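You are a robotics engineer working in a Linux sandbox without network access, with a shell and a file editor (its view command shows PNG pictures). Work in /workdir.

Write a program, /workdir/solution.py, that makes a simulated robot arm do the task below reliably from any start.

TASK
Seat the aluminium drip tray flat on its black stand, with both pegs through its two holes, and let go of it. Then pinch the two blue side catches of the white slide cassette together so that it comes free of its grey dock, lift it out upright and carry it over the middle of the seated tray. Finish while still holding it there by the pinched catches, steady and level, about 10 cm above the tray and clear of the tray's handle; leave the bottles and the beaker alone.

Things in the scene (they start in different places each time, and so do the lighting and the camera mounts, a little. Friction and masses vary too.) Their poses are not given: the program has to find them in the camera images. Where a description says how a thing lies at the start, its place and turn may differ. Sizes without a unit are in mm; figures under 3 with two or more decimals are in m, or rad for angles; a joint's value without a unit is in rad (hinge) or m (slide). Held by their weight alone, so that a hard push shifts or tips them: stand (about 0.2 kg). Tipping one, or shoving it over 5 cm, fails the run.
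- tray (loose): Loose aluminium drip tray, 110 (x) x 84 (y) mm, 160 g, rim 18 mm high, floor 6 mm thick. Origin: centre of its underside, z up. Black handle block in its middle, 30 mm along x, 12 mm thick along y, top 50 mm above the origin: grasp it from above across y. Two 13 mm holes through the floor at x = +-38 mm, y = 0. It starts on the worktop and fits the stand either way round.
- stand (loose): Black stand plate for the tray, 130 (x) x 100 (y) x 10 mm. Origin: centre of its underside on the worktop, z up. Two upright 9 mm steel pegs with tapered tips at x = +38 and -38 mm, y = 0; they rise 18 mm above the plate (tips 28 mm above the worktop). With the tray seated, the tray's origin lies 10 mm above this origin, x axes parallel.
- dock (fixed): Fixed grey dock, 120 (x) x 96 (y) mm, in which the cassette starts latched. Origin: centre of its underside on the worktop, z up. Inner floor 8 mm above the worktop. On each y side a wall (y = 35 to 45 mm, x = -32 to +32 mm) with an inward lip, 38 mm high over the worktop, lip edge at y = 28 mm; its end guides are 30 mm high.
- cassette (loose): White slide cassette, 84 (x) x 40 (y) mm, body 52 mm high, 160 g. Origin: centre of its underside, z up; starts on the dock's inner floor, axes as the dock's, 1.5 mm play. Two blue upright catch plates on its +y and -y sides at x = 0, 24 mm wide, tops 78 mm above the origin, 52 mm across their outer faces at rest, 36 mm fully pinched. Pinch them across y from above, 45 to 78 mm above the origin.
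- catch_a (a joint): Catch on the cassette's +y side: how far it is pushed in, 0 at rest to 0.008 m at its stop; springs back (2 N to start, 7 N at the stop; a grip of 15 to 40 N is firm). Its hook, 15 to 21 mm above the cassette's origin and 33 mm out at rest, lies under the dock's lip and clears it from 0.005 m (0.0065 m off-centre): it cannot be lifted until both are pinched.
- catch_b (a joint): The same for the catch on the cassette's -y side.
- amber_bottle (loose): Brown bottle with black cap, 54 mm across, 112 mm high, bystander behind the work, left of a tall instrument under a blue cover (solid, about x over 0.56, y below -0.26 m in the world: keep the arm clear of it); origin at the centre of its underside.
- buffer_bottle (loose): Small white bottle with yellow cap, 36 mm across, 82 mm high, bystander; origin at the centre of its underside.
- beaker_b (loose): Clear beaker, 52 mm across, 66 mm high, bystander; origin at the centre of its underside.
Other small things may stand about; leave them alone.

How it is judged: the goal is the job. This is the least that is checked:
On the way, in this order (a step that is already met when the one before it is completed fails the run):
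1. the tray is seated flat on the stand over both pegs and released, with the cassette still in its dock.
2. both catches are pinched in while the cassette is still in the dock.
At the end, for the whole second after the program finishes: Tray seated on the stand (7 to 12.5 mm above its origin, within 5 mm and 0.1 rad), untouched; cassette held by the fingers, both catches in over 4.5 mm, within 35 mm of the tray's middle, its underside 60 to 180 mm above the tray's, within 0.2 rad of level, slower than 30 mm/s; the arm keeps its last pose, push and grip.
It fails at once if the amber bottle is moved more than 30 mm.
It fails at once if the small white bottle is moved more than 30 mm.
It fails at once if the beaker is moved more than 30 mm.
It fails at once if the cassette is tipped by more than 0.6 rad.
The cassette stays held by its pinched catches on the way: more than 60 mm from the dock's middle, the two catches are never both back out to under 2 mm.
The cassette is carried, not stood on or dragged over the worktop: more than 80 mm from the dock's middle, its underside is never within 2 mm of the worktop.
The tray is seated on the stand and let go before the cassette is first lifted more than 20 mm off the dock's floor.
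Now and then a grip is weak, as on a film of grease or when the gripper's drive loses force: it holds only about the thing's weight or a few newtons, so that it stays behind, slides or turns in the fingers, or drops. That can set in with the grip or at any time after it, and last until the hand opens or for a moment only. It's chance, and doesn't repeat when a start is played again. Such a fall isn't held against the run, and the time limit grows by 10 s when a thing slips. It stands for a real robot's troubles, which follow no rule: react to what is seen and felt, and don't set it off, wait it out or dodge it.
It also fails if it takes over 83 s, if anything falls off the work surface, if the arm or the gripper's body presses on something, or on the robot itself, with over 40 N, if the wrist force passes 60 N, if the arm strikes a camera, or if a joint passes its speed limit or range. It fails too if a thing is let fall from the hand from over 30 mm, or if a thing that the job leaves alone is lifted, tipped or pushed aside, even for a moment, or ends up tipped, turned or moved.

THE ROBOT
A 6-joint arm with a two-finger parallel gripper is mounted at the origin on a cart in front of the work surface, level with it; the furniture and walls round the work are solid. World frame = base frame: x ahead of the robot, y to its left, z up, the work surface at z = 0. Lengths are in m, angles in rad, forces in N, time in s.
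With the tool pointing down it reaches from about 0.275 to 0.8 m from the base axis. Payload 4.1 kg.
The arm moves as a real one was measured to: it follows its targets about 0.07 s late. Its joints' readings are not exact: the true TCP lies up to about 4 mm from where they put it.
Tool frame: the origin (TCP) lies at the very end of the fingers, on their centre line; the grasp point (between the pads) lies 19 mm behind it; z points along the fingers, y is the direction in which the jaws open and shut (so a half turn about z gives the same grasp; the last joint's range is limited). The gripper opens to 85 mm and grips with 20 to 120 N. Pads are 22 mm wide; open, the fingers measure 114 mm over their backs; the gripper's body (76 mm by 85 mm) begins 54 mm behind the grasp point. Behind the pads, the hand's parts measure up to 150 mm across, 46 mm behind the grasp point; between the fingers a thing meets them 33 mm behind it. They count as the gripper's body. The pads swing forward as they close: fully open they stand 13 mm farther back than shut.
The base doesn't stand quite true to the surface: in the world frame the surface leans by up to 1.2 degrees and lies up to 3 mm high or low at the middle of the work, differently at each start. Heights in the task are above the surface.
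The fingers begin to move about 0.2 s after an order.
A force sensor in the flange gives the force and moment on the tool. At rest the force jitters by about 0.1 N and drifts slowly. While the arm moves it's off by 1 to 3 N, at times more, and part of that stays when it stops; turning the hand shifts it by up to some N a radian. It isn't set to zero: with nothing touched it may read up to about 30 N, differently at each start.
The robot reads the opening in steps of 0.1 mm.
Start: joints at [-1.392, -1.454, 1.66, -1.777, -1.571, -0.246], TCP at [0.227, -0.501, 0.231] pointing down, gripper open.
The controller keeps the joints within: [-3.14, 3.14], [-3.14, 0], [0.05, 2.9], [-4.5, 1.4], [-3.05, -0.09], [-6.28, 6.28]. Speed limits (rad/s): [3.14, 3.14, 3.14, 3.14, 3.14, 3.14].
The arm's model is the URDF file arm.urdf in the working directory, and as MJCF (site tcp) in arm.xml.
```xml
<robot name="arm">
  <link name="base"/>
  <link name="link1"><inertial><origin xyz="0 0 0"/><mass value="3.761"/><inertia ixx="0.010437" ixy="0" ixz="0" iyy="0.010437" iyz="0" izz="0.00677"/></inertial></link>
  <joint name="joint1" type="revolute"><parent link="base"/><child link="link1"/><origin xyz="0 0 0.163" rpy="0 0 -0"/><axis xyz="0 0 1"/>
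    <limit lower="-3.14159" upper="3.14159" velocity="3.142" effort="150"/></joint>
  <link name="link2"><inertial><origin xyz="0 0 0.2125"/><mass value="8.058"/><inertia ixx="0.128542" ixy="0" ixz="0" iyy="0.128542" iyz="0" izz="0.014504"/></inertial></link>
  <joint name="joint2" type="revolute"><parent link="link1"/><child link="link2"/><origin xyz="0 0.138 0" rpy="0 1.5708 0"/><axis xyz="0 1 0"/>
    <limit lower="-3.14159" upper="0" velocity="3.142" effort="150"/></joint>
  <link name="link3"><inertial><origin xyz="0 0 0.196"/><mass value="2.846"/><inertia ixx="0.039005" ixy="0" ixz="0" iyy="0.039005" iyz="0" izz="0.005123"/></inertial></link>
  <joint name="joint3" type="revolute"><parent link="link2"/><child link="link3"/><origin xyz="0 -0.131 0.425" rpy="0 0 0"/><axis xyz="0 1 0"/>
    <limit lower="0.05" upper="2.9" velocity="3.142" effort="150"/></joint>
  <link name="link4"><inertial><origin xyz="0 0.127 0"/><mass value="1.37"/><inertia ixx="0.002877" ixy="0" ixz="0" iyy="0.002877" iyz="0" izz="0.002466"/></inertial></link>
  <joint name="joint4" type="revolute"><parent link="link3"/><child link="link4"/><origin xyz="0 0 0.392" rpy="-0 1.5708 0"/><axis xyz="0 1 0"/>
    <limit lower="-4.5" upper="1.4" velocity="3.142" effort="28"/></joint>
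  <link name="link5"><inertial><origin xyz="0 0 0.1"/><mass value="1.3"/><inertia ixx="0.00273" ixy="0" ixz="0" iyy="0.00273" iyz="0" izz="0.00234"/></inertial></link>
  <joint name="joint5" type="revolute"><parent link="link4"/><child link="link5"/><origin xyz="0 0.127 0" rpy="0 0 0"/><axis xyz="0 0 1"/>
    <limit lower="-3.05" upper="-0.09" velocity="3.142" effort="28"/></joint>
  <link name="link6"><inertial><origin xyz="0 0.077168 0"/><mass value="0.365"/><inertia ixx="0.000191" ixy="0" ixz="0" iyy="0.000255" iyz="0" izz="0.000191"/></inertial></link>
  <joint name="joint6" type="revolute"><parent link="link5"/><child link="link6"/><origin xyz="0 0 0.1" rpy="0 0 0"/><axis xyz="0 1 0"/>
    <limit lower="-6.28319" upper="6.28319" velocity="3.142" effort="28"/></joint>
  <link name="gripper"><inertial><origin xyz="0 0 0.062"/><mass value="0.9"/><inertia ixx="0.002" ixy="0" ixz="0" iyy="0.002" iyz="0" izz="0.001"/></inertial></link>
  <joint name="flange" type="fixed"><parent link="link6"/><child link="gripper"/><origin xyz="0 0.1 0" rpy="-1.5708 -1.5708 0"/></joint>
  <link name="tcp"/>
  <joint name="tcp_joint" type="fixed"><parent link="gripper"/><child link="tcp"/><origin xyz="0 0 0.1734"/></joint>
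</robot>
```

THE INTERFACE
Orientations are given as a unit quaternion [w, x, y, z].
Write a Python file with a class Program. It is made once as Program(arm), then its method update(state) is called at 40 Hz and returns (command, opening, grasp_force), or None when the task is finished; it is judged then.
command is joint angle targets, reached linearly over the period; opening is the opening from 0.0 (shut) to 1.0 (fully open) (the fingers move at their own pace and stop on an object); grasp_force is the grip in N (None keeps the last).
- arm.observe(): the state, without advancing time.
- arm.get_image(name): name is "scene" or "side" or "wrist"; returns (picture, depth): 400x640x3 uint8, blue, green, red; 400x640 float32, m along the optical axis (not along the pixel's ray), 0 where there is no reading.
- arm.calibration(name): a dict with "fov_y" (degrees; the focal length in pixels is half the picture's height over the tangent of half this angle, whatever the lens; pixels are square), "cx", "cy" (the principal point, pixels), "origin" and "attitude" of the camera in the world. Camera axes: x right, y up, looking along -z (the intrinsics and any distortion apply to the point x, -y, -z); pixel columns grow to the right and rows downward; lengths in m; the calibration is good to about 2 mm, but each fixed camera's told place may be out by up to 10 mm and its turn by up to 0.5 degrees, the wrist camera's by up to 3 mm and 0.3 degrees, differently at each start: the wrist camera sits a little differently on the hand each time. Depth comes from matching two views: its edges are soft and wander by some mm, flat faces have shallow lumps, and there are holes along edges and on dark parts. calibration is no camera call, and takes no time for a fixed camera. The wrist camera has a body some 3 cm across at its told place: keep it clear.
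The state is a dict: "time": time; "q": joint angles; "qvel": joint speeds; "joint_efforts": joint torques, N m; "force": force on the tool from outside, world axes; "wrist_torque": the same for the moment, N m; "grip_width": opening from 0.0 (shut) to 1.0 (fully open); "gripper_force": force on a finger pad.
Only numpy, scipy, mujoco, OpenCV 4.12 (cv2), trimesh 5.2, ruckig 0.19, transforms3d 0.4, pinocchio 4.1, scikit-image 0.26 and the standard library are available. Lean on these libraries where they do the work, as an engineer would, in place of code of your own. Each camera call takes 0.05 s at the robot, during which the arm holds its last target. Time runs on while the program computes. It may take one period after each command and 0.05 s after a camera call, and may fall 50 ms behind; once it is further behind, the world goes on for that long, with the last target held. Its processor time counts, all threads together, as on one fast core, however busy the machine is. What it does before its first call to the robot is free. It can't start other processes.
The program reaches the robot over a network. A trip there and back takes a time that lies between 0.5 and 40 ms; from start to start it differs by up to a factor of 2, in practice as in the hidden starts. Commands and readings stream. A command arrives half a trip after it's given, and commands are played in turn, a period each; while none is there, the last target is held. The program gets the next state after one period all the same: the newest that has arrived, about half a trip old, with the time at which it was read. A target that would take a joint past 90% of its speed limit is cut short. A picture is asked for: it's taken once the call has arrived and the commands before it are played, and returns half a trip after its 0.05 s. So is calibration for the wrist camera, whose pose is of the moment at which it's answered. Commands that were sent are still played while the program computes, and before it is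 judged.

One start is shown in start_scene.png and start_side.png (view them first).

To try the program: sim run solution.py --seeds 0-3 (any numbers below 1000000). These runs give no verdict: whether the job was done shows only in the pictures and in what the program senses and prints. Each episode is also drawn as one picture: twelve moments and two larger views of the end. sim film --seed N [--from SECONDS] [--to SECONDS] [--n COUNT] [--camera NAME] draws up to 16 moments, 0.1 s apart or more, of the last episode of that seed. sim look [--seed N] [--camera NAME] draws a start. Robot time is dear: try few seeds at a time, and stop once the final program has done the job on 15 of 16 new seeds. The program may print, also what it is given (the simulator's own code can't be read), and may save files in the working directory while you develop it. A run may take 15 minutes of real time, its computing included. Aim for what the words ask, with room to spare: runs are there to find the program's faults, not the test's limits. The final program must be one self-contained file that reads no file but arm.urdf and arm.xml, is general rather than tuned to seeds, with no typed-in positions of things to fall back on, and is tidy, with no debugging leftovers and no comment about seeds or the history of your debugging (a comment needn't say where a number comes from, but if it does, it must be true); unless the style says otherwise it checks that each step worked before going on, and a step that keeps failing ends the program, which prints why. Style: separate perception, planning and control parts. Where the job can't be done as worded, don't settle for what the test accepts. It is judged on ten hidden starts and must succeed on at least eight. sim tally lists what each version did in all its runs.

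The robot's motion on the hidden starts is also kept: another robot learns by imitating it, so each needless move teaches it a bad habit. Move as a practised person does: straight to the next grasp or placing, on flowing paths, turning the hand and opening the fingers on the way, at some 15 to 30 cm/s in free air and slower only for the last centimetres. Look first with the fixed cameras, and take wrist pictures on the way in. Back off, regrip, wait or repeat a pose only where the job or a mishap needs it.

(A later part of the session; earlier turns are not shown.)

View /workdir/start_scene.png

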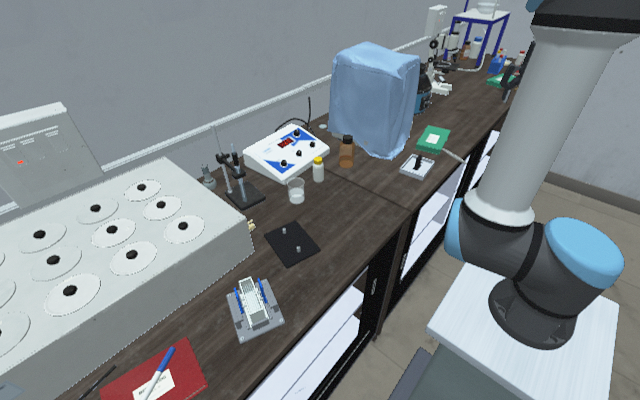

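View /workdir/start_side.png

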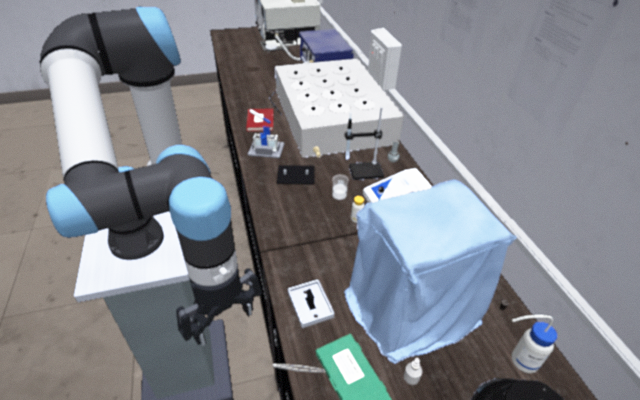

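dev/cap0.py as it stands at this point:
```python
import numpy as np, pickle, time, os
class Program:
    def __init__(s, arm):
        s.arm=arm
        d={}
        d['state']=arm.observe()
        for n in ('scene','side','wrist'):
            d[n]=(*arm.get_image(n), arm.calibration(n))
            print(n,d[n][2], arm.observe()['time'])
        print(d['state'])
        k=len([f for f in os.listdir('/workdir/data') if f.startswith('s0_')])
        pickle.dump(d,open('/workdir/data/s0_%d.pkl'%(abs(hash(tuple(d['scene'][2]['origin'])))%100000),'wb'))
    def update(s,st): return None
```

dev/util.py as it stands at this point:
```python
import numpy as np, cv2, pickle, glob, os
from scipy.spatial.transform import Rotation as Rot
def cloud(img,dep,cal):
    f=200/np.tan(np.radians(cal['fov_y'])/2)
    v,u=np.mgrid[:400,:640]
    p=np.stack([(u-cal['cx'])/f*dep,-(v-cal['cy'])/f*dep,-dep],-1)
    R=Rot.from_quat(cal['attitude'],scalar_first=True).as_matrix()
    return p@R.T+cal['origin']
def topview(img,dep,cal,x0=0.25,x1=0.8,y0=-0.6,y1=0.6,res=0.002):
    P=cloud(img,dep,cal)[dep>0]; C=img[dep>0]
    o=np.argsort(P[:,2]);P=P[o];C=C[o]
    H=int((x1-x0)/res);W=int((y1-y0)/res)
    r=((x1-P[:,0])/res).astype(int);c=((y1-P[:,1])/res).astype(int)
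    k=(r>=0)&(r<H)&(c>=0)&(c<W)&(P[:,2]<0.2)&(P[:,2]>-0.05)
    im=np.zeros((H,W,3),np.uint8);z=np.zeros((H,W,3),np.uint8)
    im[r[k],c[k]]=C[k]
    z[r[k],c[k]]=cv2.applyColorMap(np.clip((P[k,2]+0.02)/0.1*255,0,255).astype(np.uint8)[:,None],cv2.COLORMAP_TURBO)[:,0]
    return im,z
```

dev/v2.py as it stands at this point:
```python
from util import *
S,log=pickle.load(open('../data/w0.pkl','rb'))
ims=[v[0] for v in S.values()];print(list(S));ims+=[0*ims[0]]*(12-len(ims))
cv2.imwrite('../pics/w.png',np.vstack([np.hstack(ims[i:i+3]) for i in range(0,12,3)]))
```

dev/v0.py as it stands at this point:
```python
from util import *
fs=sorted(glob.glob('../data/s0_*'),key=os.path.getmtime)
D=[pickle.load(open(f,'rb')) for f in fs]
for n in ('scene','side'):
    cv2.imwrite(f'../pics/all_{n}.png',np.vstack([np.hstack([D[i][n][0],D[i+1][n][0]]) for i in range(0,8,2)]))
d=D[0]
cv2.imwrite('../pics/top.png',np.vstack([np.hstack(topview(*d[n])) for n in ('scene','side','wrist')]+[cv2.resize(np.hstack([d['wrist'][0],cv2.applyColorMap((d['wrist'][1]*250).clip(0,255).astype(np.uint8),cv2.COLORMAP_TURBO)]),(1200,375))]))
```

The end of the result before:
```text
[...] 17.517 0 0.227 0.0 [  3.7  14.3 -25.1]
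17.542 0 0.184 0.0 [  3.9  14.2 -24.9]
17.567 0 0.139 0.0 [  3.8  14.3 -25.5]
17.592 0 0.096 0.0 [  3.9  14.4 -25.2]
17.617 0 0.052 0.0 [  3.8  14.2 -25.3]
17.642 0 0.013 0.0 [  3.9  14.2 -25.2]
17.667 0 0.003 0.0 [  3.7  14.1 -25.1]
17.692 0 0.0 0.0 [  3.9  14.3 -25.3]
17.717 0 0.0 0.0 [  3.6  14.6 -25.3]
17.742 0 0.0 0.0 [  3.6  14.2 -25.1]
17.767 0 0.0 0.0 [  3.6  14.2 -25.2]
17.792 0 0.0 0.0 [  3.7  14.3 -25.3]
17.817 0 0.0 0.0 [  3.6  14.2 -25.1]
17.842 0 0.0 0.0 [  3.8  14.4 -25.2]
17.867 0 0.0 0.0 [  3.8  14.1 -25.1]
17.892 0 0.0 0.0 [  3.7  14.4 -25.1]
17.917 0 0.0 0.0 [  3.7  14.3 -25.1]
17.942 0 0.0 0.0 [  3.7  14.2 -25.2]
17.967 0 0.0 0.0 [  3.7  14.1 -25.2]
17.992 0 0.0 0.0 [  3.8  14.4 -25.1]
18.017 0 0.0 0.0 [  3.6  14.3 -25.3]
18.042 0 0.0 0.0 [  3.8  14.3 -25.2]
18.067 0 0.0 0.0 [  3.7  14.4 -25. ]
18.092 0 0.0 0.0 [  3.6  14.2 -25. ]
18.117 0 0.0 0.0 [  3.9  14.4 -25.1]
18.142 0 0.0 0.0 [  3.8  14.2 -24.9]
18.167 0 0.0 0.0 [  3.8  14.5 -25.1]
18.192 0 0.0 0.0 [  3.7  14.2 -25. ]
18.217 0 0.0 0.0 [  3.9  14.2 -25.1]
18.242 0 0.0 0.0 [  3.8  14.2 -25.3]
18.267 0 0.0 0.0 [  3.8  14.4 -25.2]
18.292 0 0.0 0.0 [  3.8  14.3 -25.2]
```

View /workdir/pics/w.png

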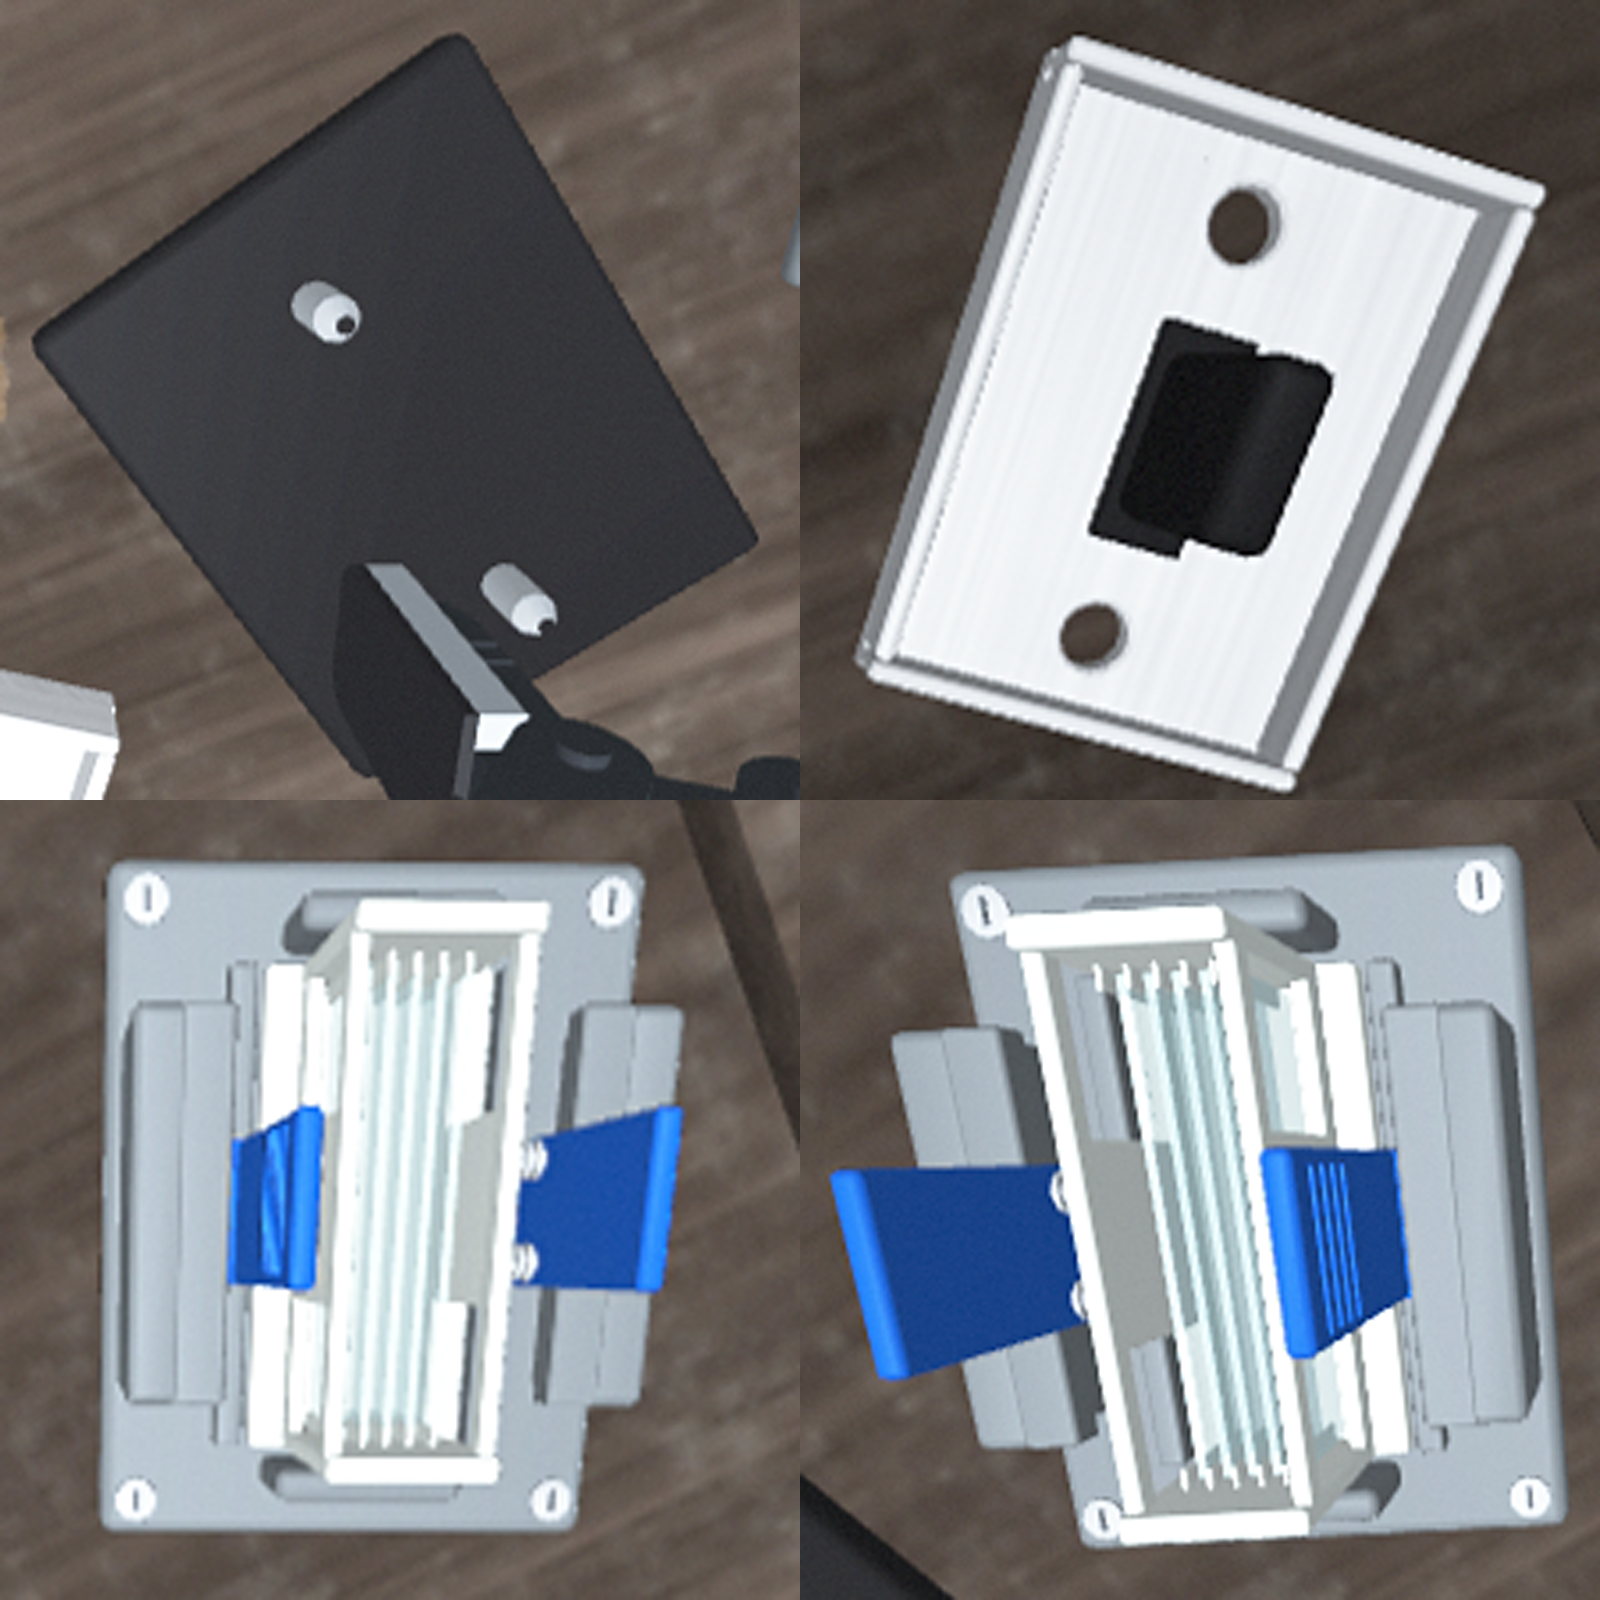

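```bash
cd /workdir; sed -i 's/print(.*$/pass/' dev/cap0.py; sim run dev/cap0.py --seeds 8-23 | tail -1; cd dev; cat > v4.py <<'E'
from util import *
S,log=pickle.load(open('../data/w0.pkl','rb'))
D=[pickle.load(open(f,'rb')) for f in sorted(glob.glob('../data/s0_*'))]
cv2.imwrite('../pics/all_scene.png',np.vstack([np.hstack([cv2.resize(d['scene'][0][120:360,200:470],None,fx=1.6,fy=1.6) for d in D[i:i+4]]) for i in range(0,16,4)]))
rows=[]
for im,dep in [S['stand07'][:2],S['dock11'][:2],D[0]['scene'][:2],D[0]['side'][:2]]:
    f=cv2.GaussianBlur(im.astype(np.float32),(0,0),.7);b,g,r=cv2.split(f)
    w=(r-b)/(r+g+b+15)
    dd=cv2.applyColorMap(((dep-np.median(dep))*2500+128).clip(0,255).astype(np.uint8),cv2.COLORMAP_TURBO)
    G=lambda a:cv2.cvtColor(a.clip(0,255).astype(np.uint8),cv2.COLOR_GRAY2BGR)
    rows.append(np.hstack([G(w*1000+100),G((r-.7*b)*4),dd]))
cv2.imwrite('../pics/w.png',np.vstack(rows))
E
python v4.py
```

View /workdir/pics/w.png

View /workdir/pics/all_scene.png

```text
16 run
```

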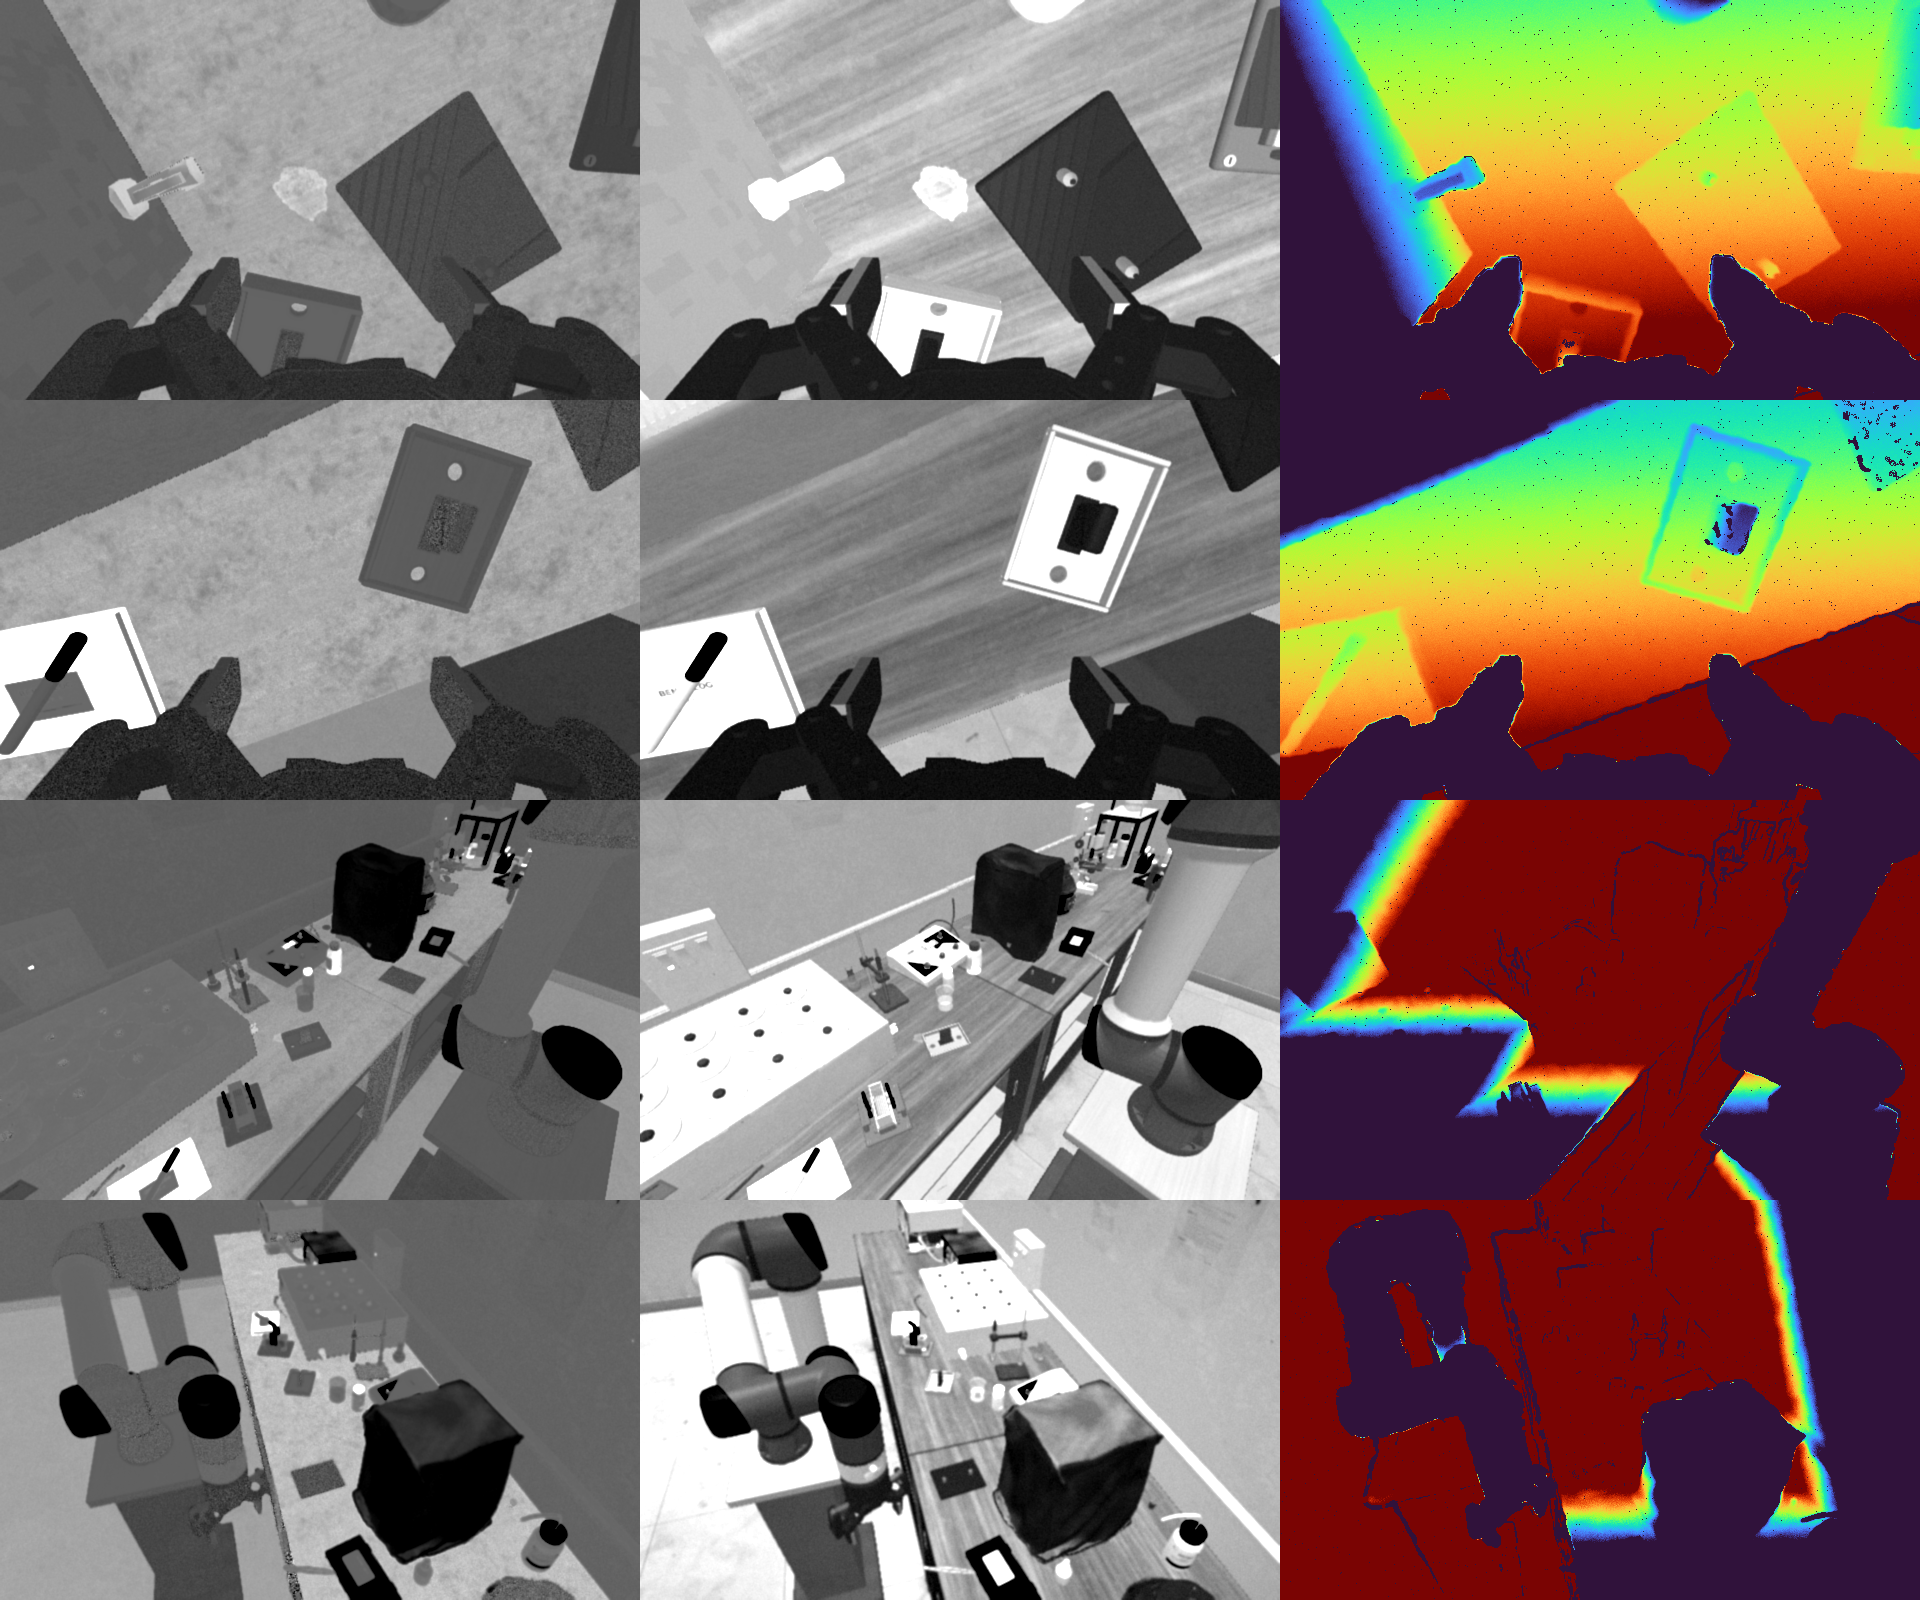

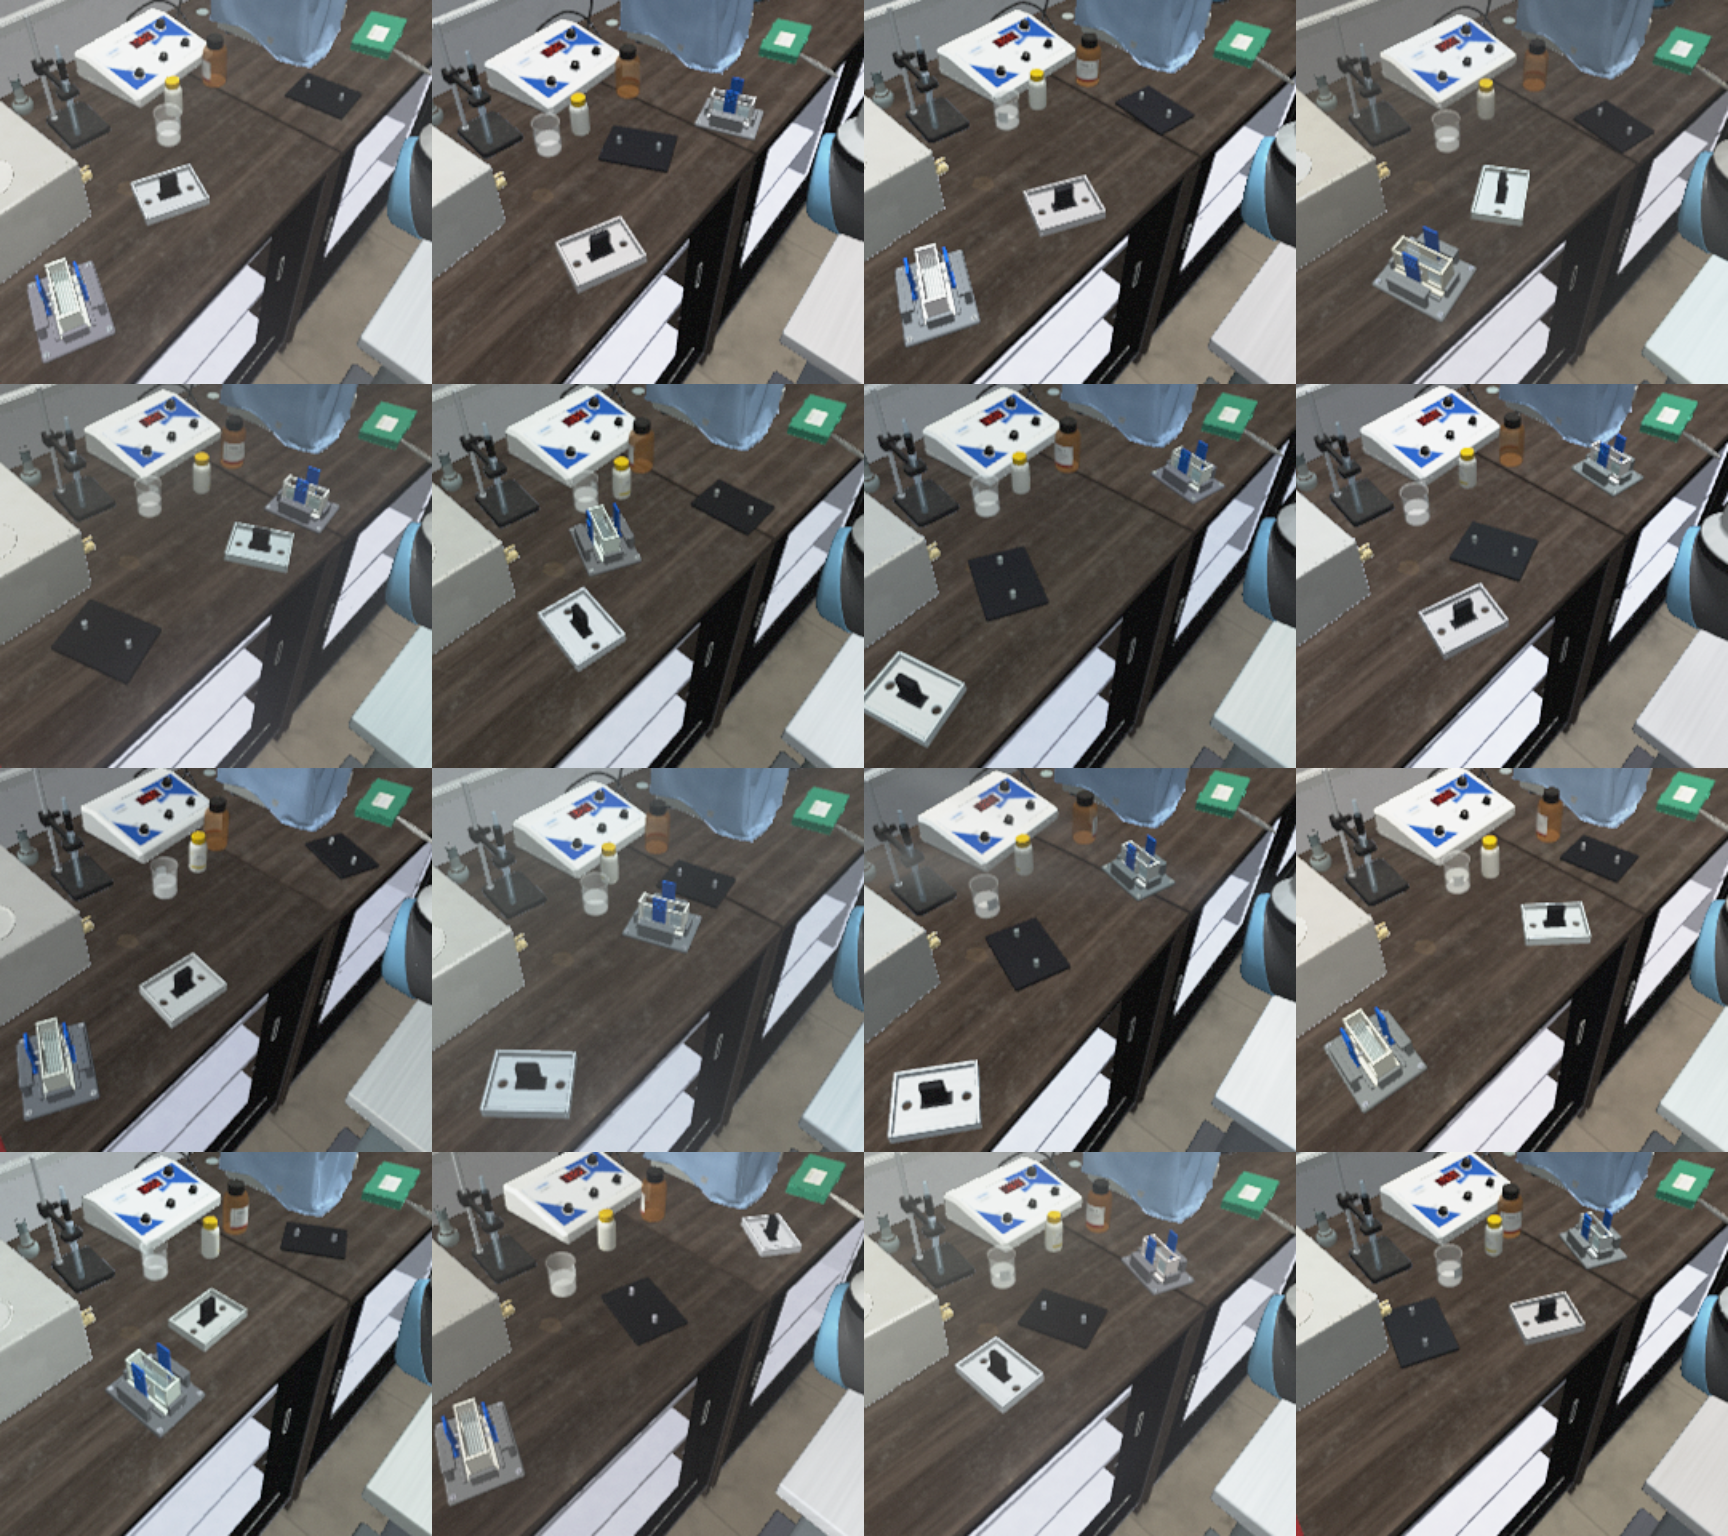

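```bash
cd /workdir/dev; cat > p1_head.py <<'E'
"""Seat the drip tray on its stand, then unlatch the slide cassette and hold it over the tray.

Perception finds the things with the fixed cameras and measures them with the wrist camera.
Planning chooses the turn of the hand and paths that clear what was seen.
Control follows those paths smoothly, by force where things touch.
The job joins the three, checks each step and recovers from a weak grip.

Poses are 4x4 matrices in the work frame: the base frame tilted so that z is normal to the
worktop. The hand frame lies at the TCP, with z up and x towards the wrist camera.
Units are m, rad, N and s.
"""
from collections import deque
from dataclasses import dataclass
from itertools import product

import cv2
import mujoco
import numpy as np
from scipy import ndimage
from scipy.optimize import least_squares
from scipy.signal import windows
from scipy.spatial import ConvexHull
from scipy.spatial.transform import Rotation

cv2.setNumThreads(1)

MM = 1e-3
PERIOD = 1 / 40
WORK_AREA = np.array([[0.32, -0.50], [0.72, 0.50]])  # the part of the worktop that is searched
WORK_MIDDLE = np.append(WORK_AREA.mean(axis=0), 0.0)


class StepFailed(Exception):
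    """A step went wrong in a way that ends the program."""


class GripLost(Exception):
    """The thing in the hand is no longer held as it should be."""


def pose(x=0.0, y=0.0, z=0.0, yaw=0.0, pitch=0.0, roll=0.0):
    return pose_array([[x, y, z, yaw, pitch, roll]])[0]


def pose_array(vectors):
    vectors = np.asarray(vectors, float)
    poses = np.tile(np.eye(4), (len(vectors), 1, 1))
    poses[:, :3, :3] = Rotation.from_euler("ZYX", vectors[:, 3:]).as_matrix()
    poses[:, :3, 3] = vectors[:, :3]
    return poses


def vector(p, near_yaw=0.0):
    """A pose as x, y, z, yaw, pitch, roll, with the yaw unwrapped to lie near near_yaw."""
    v = np.concatenate([p[:3, 3], Rotation.from_matrix(p[:3, :3]).as_euler("ZYX")])
    v[3] += 2 * np.pi * np.round((near_yaw - v[3]) / (2 * np.pi))
    return v


def transform(p, points):
    """Apply one pose, or a stack of poses, to points."""
    return points @ np.swapaxes(p[..., :3, :3], -1, -2) + p[..., None, :3, 3]


def between(a, b):
    """Pose b as seen from pose a."""
    return np.linalg.solve(a, b)


def tilt(p):
    return np.arccos(np.clip(p[2, 2], -1, 1))


def grid(*axes):
    """All combinations of the values given for each axis."""
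    return np.stack(np.meshgrid(*axes, indexing="ij"), axis=-1).reshape(-1, len(axes)).astype(float)


def steps(reach, step):
    count = int(round(reach / step))
    return step * np.arange(-count, count + 1)


E
cat > p2_perc.py <<'E'
# ----------------------------------------------------------------------------------------------
# Perception
# ----------------------------------------------------------------------------------------------

@dataclass
class Probe:
    """Points of a thing that should, or should not, show a colour."""
    points: np.ndarray
    colour: str
    weight: float
    expected: bool = True


@dataclass
class Outline:
    """A convex part whose silhouette is an edge in a colour channel that is high on the part."""
    corners: np.ndarray
    channel: str
    open_below: bool = False


@dataclass
class Model:
    """What a thing looks like. All three things are the same after a half turn about z."""
    name: str
    half_size: np.ndarray  # half length, half width, full height
    key_colour: str
    key_heights: tuple
    probes: list
    outlines: list
    flat_face: np.ndarray  # points whose depth can be trusted


def points_mm(xs, ys, zs):
    return grid(xs, ys, zs) * MM


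def border_mm(half_x, half_y, z):
    along = np.linspace(-0.8, 0.8, 5)
    return np.vstack([points_mm(along * half_x, [-half_y, half_y], [z]),
                      points_mm([-half_x, half_x], along * half_y, [z])])


def peg_mm(x):
    turn = np.linspace(0, 2 * np.pi, 16, endpoint=False)
    return np.array([[x + r * np.cos(a), r * np.sin(a), z]
                     for r, z in ((4.5, 10), (4.5, 23), (3.0, 26)) for a in turn]) * MM


TRAY = Model(
    "tray", np.array([55, 42, 50]) * MM, "bright", (0.002, 0.025),
    probes=[Probe(border_mm(49, 36, 12), "bright", 0.3),
            Probe(points_mm([-30, 0, 30], [-24, 24], [6]), "bright", 0.1),
            Probe(border_mm(63, 50, 9), "bright", 0.3, expected=False),
            Probe(points_mm([-9, 0, 9], [0], [15, 30, 44]), "black", 0.3)],
    outlines=[Outline(points_mm([-55, 55], [-42, 42], [0.5, 17.5]), "grey")],
    flat_face=points_mm([-40, -28, 28, 40], [-26, -17, 17, 26], [6]))

STAND = Model(
    "stand", np.array([65, 50, 28]) * MM, "black", (0.004, 0.020),
    probes=[Probe(border_mm(59, 44, 10), "black", 0.35),
            Probe(points_mm([-20, 0, 20], [-25, 0, 25], [10]), "black", 0.1),
            Probe(border_mm(73, 58, 5), "black", 0.4, expected=False),
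            Probe(points_mm([-38, 38], [0], [16, 21]), "steel", 0.15)],
    outlines=[Outline(points_mm([-65, 65], [-50, 50], [0.5, 9.5]), "cool"),
              Outline(peg_mm(-38), "grey"), Outline(peg_mm(38), "grey")],
    flat_face=points_mm([-52, -26, 0, 26, 52], [-36, -18, 18, 36], [10]))

CASSETTE = Model(
    "cassette", np.array([42, 33, 78]) * MM, "blue", (0.035, 0.100),
    probes=[Probe(points_mm([-8, 0, 8], [-24, 24], [60, 67, 74]), "blue", 0.5),
            Probe(points_mm([-19, 19], [-24, 24], [66, 76]), "blue", 0.15, expected=False),
            Probe(points_mm([-8, 8], [-24, 24], [87]), "blue", 0.05, expected=False),
            Probe(border_mm(40, 12, 51), "bright", 0.3)],
    outlines=[Outline(points_mm([-12, 12], ys, [54, 78]), "blue", open_below=True)
              for ys in ([-26, -22], [22, 26])],
    flat_face=np.zeros((0, 3)))

DOCK_SIZE = np.array([60, 48, 38]) * MM
DOCK_FLOOR = 8 * MM
SEAT_HEIGHT = 10 * MM
PEG_HEIGHT = 18 * MM


def camera_pose(calibration):
    """The camera's pose in the base frame, with x right, y down and z along the view."""
    p = np.eye(4)
    p[:3, :3] = Rotation.from_quat(calibration["attitude"], scalar_first=True).as_matrix() * [1, -1, -1]
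    p[:3, 3] = calibration["origin"]
    return p


def within(points, area):
    return np.all((points[..., :2] > area[0]) & (points[..., :2] < area[1]), axis=-1)


class View:
    """One colour and depth picture, with the worktop's plane and colour classes found in it."""

    def __init__(self, picture, depth, calibration, camera):
        self.depth, self.camera = depth, camera
        self.focal = depth.shape[0] / 2 / np.tan(np.radians(calibration["fov_y"]) / 2)
        self.centre = np.array([calibration["cx"], calibration["cy"]])
        self.nearest = cv2.erode(np.where(depth > 0, depth, np.float32(9)), np.ones((7, 7), np.uint8))
        self.plane, worktop_pixels = self._find_worktop()

        blue, green, red = cv2.split(cv2.GaussianBlur(picture.astype(np.float32), (0, 0), 0.6))
        grey = (blue + green + red) / 3
        warmth = (red - blue) / (3 * grey + 15)
        worktop_grey = np.median(grey[worktop_pixels])
        cool = warmth < np.median(warmth[worktop_pixels]) - 0.035
        is_blue = (warmth < -0.17) & (blue - red > 30)
        self.channels = {"grey": grey, "cool": 3 * (0.8 * blue - red), "blue": blue - red}
        self.colours = {"blue": is_blue,
                        "black": cool & ~is_blue & (grey < 1.2 * worktop_grey),
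                        "bright": cool & ~is_blue & (grey > 1.5 * worktop_grey),
                        "steel": cv2.dilate(grey, np.ones((3, 3), np.uint8)) > 1.1 * worktop_grey}

    def cloud(self, mask):
        """The points at the pixels in mask that have a depth, and those pixels."""
        rows, columns = np.nonzero(mask & (self.depth > 0))
        rays = np.column_stack([(columns - self.centre[0]) / self.focal,
                                (rows - self.centre[1]) / self.focal, np.ones(len(rows))])
        return transform(self.camera, rays * self.depth[rows, columns, None]), (rows, columns)

    def _find_worktop(self):
        sparse = np.zeros(self.depth.shape, bool)
        sparse[::5, ::5] = True
        points, (rows, columns) = self.cloud(sparse)
        low = within(points, WORK_AREA) & (np.abs(points[:, 2]) < 0.035)
        if low.sum() < 200:
            raise StepFailed("the worktop is not in view")
        z = points[low, 2]
        terms = np.column_stack([points[low, :2] - WORK_MIDDLE[:2], np.ones(len(z))])
        plane = np.array([0, 0, np.percentile(z, 30)])
        for tolerance in (0.008, 0.005, 0.004, 0.003, 0.003, 0.002):
            flat = np.abs(terms @ plane - z) < tolerance
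            plane = np.linalg.lstsq(terms[flat], z[flat], rcond=None)[0]
        return plane, (rows[low][flat], columns[low][flat])

    def worktop_height(self, xy):
        return (xy - WORK_MIDDLE[:2]) @ self.plane[:2] + self.plane[2]

    def level(self):
        """Shift a fixed camera so that the worktop it sees is the plane z = 0."""
        self.camera = between(pose(z=self.plane[2]) @ leaning(self.plane[:2]), self.camera)
        self.plane = np.zeros(3)

    def project(self, points):
        """Pixel coordinates and depths of points."""
        local = (points - self.camera[:3, 3]) @ self.camera[:3, :3]
        depth = np.maximum(local[..., 2], 1e-3)
        return self.focal * local[..., :2] / depth[..., None] + self.centre, depth

    def lookup(self, pixels):
        """Row and column indices of pixel coordinates, and whether they are in the picture."""
        index = np.rint(pixels).astype(int)
        clipped = np.clip(index, 0, np.array(self.depth.shape[::-1]) - 1)
        return (clipped[..., 1], clipped[..., 0]), np.all(index == clipped, axis=-1)


def leaning(slope):
    """The turn about the middle of the work that gives the plane z = 0 a slope along x and y."""
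    return pose(*WORK_MIDDLE, pitch=-slope[0], roll=slope[1]) @ pose(*-WORK_MIDDLE)


def best_match(view, model, poses):
    """The pose whose probes agree best with the view, and its score from -1 to 1."""
    scores = np.zeros(len(poses))
    for probe in model.probes:
        pixels, depth = view.project(transform(poses, probe.points))
        index, seen = view.lookup(pixels)
        gap = np.where(view.depth[index] > 0, view.depth[index] - depth, 0)
        slack = 0.012 + 0.04 * depth
        agrees = view.colours[probe.colour][index] == probe.expected
        if probe.expected:
            agrees &= gap < 2 * slack
        scores += probe.weight * np.mean(seen * (gap > -slack) * (2.0 * agrees - 1), axis=1)
    best = np.flatnonzero(scores >= scores.max() - 1e-9)
    offsets = poses[best] - poses[best].mean(axis=0)
    return poses[best[np.argmin(np.linalg.norm(offsets, axis=(1, 2)))]], scores.max()


def shifted(centre, *axes):
    """Poses around centre: all combinations of the given x, y, z, yaw, pitch and roll offsets."""
    return centre @ pose_array(grid(*axes, *[[0]] * (6 - len(axes))))


def match_near(view, model, guess, reach, turn):
    """Search within reach and turn of a guess, first coarsely, then finely."""
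    coarse = steps(reach, 0.007)
    guess, _ = best_match(view, model, shifted(guess, coarse, coarse, [0], steps(turn, 0.2)))
    fine = steps(0.005, 0.0025)
    return best_match(view, model, shifted(guess, fine, fine, [0], steps(0.15, 0.05)))


def match_anywhere(view, model, height):
    """Search where the thing's key colour is densest, for a thing that rests at a height."""
    cell = 0.005
    points, _ = view.cloud(view.colours[model.key_colour])
    above = points[:, 2] - view.worktop_height(points[:, :2])
    points = points[(above > model.key_heights[0]) & (above < model.key_heights[1] + height)]
    area = np.sum((points - view.camera[:3, 3]) ** 2, axis=1)
    edges = [np.arange(low, high, cell) for low, high in WORK_AREA.T]
    density = np.histogram2d(points[:, 0], points[:, 1], edges, weights=area)[0]
    density = ndimage.gaussian_filter(density, 0.7 * model.half_size[1] / cell)
    peaks = np.argwhere((density == ndimage.maximum_filter(density, 9)) & (density > 0.1 * density.max()))
    matches = [(np.eye(4), -1.0)]
    for peak in sorted(peaks, key=lambda p: -density[tuple(p)])[:3]:
        xy = WORK_AREA[0] + cell * (peak + 0.5)
        guess = pose(*xy, view.worktop_height(xy) + height)
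        matches.append(match_near(view, model, guess, 0.028, np.pi / 2))
    return max(matches, key=lambda match: match[1])


def silhouette(view, outline, thing):
    """Points along a part's silhouette, in the thing's frame, and their outward image normals."""
    pixels, _ = view.project(transform(thing, outline.corners))
    hull = ConvexHull(pixels).vertices
    points, normals = [np.zeros((0, 3))], [np.zeros((0, 2))]
    for i, j in zip(hull, np.roll(hull, -1)):
        a, b = outline.corners[[i, j]]
        if outline.open_below and max(a[2], b[2]) == outline.corners[:, 2].min():
            continue
        along = pixels[j] - pixels[i]
        length = np.linalg.norm(along)
        count = int(np.clip(length / 3, 1, 30))
        points.append(a + np.outer(0.04 + 0.92 * (np.arange(count) + 0.5) / count, b - a))
        normals.append(np.tile([along[1] / length, -along[0] / length], (count, 1)))
    return np.vstack(points), np.vstack(normals)


def find_edges(view, outline, thing, reach):
    """Silhouette points, their normals, the picture's edge near each, and how many were in view."""
    points, normals = silhouette(view, outline, thing)
    pixels, depth = view.project(transform(thing, points))
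    index, seen = view.lookup(pixels)
    seen &= view.nearest[index] > depth - 0.035
    points, normals, pixels = points[seen], normals[seen], pixels[seen]
    offsets = steps(reach + 1, 0.5)
    lines = pixels[:, None] + offsets[:, None] * normals[:, None]
    profile = ndimage.map_coordinates(view.channels[outline.channel], [lines[..., 1], lines[..., 0]],
                                      order=1, mode="nearest")
    fall = profile[:, :-4] - profile[:, 4:]
    peak = np.argmax(fall[:, 1:-1] * np.exp(-(offsets[3:-3] / reach) ** 2 / 2), axis=1) + 1
    before, top, after = (fall[np.arange(len(peak)), peak + k] for k in (-1, 0, 1))
    fraction = np.clip(0.5 * (after - before) / np.maximum(2 * top - before - after, 1e-6), -1, 1)
    edges = pixels + (offsets[peak + 2] + 0.5 * fraction)[:, None] * normals
    clear = top > 15
    return points[clear], normals[clear], edges[clear], len(points)


def depth_samples(view, model, thing):
    """The measured points where the thing's flat face should be."""
    pixels, depth = view.project(transform(thing, model.flat_face))
    index, seen = view.lookup(pixels)
    seen &= (np.abs(view.depth[index] - depth) < 0.012) & (view.nearest[index] > view.depth[index] - 0.004)
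    mask = np.zeros(view.depth.shape, bool)
    mask[index[0][seen], index[1][seen]] = True
    return view.cloud(mask)[0]


def fit_edges(view, model, guess, height_slack, tilt_slack):
    """Refine a pose on the picture's edges; also return the share of the outline that fits."""
    slack = np.array([0.02, 0.02, height_slack, 0.3, tilt_slack, tilt_slack])
    change = np.zeros(6)
    for reach in (9, 5, 3):
        thing = guess @ pose(*change)
        points, normals, edges, counts = zip(*(find_edges(view, o, thing, reach) for o in model.outlines))
        points, normals, edges = np.vstack(points), np.vstack(normals), np.vstack(edges)
        face = depth_samples(view, model, thing)
        if len(points) < 20:
            return guess, 0.0

        def residuals(x):
            trial = guess @ pose(*x)
            across = np.sum((view.project(transform(trial, points))[0] - edges) * normals, axis=1)
            off_face = (face - trial[:3, 3]) @ trial[:3, 2] - model.flat_face[:1, 2].sum()
            return np.concatenate([across, off_face / 0.001, x / slack])

        def loss(squares):
            """Cauchy loss on the measurements, plain squares on the prior."""
            rho = np.array([np.log1p(squares), 1 / (1 + squares), np.zeros_like(squares)])
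            rho[0, -6:], rho[1, -6:] = squares[-6:], 1
            return rho

        result = least_squares(residuals, change, loss=loss, x_scale=[MM] * 3 + [0.02] * 3,
                               ftol=1e-3, max_nfev=8)
        change = result.x
    return guess @ pose(*change), np.sum(np.abs(result.fun[:len(points)]) < 1.5) / sum(counts)


def obstacle_points(view):
    """What stands on the worktop, as the highest point in each square centimetre."""
    smooth = view.depth - view.nearest < 0.07
    points, _ = view.cloud(smooth & (view.depth < 2))
    points = points[within(points, WORK_AREA + [[0, -0.1], [0.1, 0.1]]) & (points[:, 2] > 0.015)]
    points = points[np.argsort(-points[:, 2])]
    cells = np.floor(points[:, :2] / 0.01) @ [1000, 1]
    _, first, counts = np.unique(cells, return_index=True, return_counts=True)
    return points[first[counts > 1]]


E
cat > t1.py <<'E'
import time,sys
from util import *
exec(open('p1_head.py').read()+open('p2_perc.py').read())
def draw(im,v,m,T,col=(0,0,255),k=1):
    for o in m.outlines:
        p,_=silhouette(v,o,T);px,_=v.project(transform(T,p))
        for a in px: cv2.circle(im,tuple(np.rint((a+.5)*k-.5).astype(int)),1 if k>1 else 0,col,-1)
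if __name__=='__main__':
  ims=[]
  for f in sorted(glob.glob('../data/start_*'))+sorted(glob.glob('../data/s0_*')):
    d=pickle.load(open(f,'rb'));t=time.process_time();R={}
    for n in('scene','side'):
        v=View(*d[n],camera_pose(d[n][2]));v.level()
        R[n]=[match_anywhere(v,m,h) for m,h in((TRAY,0),(STAND,0),(CASSETTE,.008))];ob=obstacle_points(v)
    s=''
    for a,b in zip(R['scene'],R['side']):
        A=vector(a[0]);B=vector(b[0]);s+=' | %.3f %6.3f %5.2f s %.2f %5.2f d %4.0f %4.0f %5.2f'%(*A[[0,1,3]],a[1],b[1],*(B-A)[:2]*1e3,(B[3]-A[3]+np.pi/2)%np.pi-np.pi/2)
    print(f[8:-4].ljust(9),'%.2f'%(time.process_time()-t),s)
E
OMP_NUM_THREADS=1 python t1.py
```

```text
start_0   0.21  | 0.456  0.246 -0.70 s 1.00  0.76 d   -0  -11  0.00 | 0.508  0.105  0.20 s 1.00  0.96 d   -1   -7 -0.05 | 0.535 -0.048 -0.45 s 0.94  0.97 d    1   -6 -0.05
start_1   0.20  | 0.446  0.247  0.80 s 0.98  0.73 d   -0   -5 -0.45 | 0.537 -0.215 -0.10 s 1.00  0.87 d   -3  -13  0.05 | 0.504 -0.022  0.40 s 0.92  0.97 d   -2  -10  0.05
start_2   0.18  | 0.448 -0.070 -0.60 s 0.85  0.75 d   26  -11 -1.44 | 0.546  0.173 -0.45 s 1.00  1.00 d   10   -0  0.00 | 0.435  0.354 -0.50 s 0.84  0.89 d    7   -2  0.10
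start_3   0.19  | 0.464  0.243  1.40 s 0.98  0.88 d    1   -7  0.05 | 0.459 -0.297 -0.30 s 1.00  1.00 d    1   -5 -0.05 | 0.445  0.041  0.05 s 0.94  0.97 d    5  -10  0.05
start_4   0.21  | 0.460 -0.256  0.95 s 0.80  0.88 d   -2    1  0.00 | 0.518 -0.016 -0.35 s 1.00  1.00 d   -2   -9  0.05 | 0.418  0.251 -0.40 s 0.84  0.86 d   15  -28 -0.05
start_5   0.19  | 0.508 -0.014  1.60 s 0.98  0.85 d  -15   -9 -0.01 | 0.447  0.371 -0.45 s 1.00  1.00 d   -4  -14  0.00 | 0.444 -0.204 -0.25 s 0.94  0.97 d   -7  -12  0.00
start_6   0.20  | 0.597  0.027 -0.55 s 0.91  0.77 d    1    2  0.20 | 0.437  0.321 -0.15 s 1.00  1.00 d    8    8 -0.15 | 0.433 -0.247 -0.10 s 0.91  0.97 d    1   -4  0.00
start_7   0.21  | 0.465  0.348 -1.05 s 1.00  0.76 d   -7   -1  0.05 | 0.509  0.068  0.30 s 1.00  1.00 d    3    7  0.05 | 0.471 -0.211 -0.35 s 0.94  0.97 d    5    2  0.10
s0_12710  0.19  | 0.503  0.152  1.20 s 0.95  0.82 d   -5    6 -0.05 | 0.447 -0.252  0.05 s 1.00  1.00 d    1    2  0.05 | 0.468  0.388 -0.45 s 0.85  0.89 d   -8  -10  0.00
s0_17502  0.19  | 0.408  0.222  1.20 s 0.98  0.85 d   -8   -7 -0.05 | 0.508  0.001  0.40 s 1.00  1.00 d   -4   -3  0.05 | 0.418 -0.177  0.25 s 0.89  0.97 d   -0  -13  0.05
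s0_22527  0.21  | 0.429  0.126  1.15 s 0.92  0.79 d    0   -7  0.20 | 0.466 -0.182 -0.15 s 1.00  1.00 d    8   -2  0.00 | 0.439  0.369 -0.55 s 0.85  0.89 d   11  -20  0.10
s0_23865  0.19  | 0.462  0.104 -1.00 s 0.97  0.79 d   -6   -2 -0.25 | 0.430 -0.185 -0.15 s 1.00  1.00 d   -1  -15  0.05 | 0.432  0.298  0.25 s 0.82  0.74 d   -3  -14  0.05
s0_25216  0.21  | 0.422  0.008  0.50 s 0.89  0.88 d    2   -2  0.05 | 0.457  0.318  0.30 s 1.00  0.97 d    6  -16 -0.05 | 0.427 -0.134  0.10 s 0.92  0.97 d    8  -15  0.05
s0_27201  0.21  | 0.442  0.243 -0.15 s 1.00  0.67 d    5   -5  1.20 | 0.435 -0.140  0.05 s 1.00  1.00 d    8  -10  0.00 | 0.544  0.097 -0.45 s 0.98  0.92 d    6   -3  0.05
s0_31449  0.21  | 0.454  0.398  0.25 s 1.00  0.70 d   -8   -9  0.90 | 0.503  0.180 -0.50 s 1.00  1.00 d   -2   -8 -0.05 | 0.415 -0.254 -0.25 s 0.94  0.97 d    3   -6  0.00
s0_3390   0.22  | 0.426  0.210  1.25 s 0.98  0.88 d   -1  -21  0.05 | 0.485  0.071  0.35 s 1.00  1.00 d    8  -15  0.00 | 0.461 -0.249 -0.25 s 0.94  0.97 d   10  -20  0.05
s0_33904  0.20  | 0.420  0.194 -1.65 s 0.98  0.88 d    3   -6  0.00 | 0.429 -0.293 -0.40 s 1.00  1.00 d   10    3  0.05 | 0.453  0.408 -0.50 s 0.92  0.77 d  -10  -31  0.30
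s0_57538  0.21  | 0.429  0.371  0.70 s 0.98  0.70 d   -5  -16  0.45 | 0.525 -0.112  0.20 s 0.98  1.00 d   -2  -15  0.05 | 0.493  0.028  0.35 s 0.97  0.94 d   -1  -18  0.00
s0_73355  0.21  | 0.429  0.395  0.80 s 1.00  0.73 d  -17  -15  0.20 | 0.503  0.133 -0.40 s 1.00  1.00 d   -6   -0  0.00 | 0.467 -0.154 -0.35 s 0.97  0.97 d   -6   -1  0.05
s0_73531  0.19  | 0.445  0.010  0.60 s 0.86  0.73 d  -17  -19  0.40 | 0.493 -0.200  0.10 s 1.00  1.00 d  -10  -18  0.00 | 0.467  0.376 -0.30 s 0.78  0.81 d  -14  -35  0.10
s0_77076  0.19  | 0.489  0.069  1.55 s 0.89  0.85 d    6   -2  0.05 | 0.480 -0.248  0.50 s 1.00  1.00 d    8    2  0.00 | 0.445  0.236  0.00 s 1.00  0.92 d    5    7  0.00
s0_83091  0.19  | 0.422 -0.269 -0.50 s 0.73  0.82 d    0  -17 -0.10 | 0.473  0.058 -0.30 s 1.00  1.00 d   -4   -6  0.00 | 0.449  0.403 -0.45 s 0.86  0.89 d    1  -20  0.05
s0_86314  0.20  | 0.482  0.240  0.00 s 1.00  0.79 d  -17    9  1.45 | 0.493  0.085  0.35 s 1.00  1.00 d    1   -0  0.00 | 0.454 -0.135 -0.40 s 0.91  0.97 d    6   -4  0.05
s0_94082  0.20  | 0.430  0.024  1.15 s 0.98  0.82 d   -5   12 -0.05 | 0.559  0.204 -0.40 s 0.94  1.00 d    2    2  0.00 | 0.489 -0.193 -0.40 s 0.94  0.97 d   -4   -3  0.00
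```

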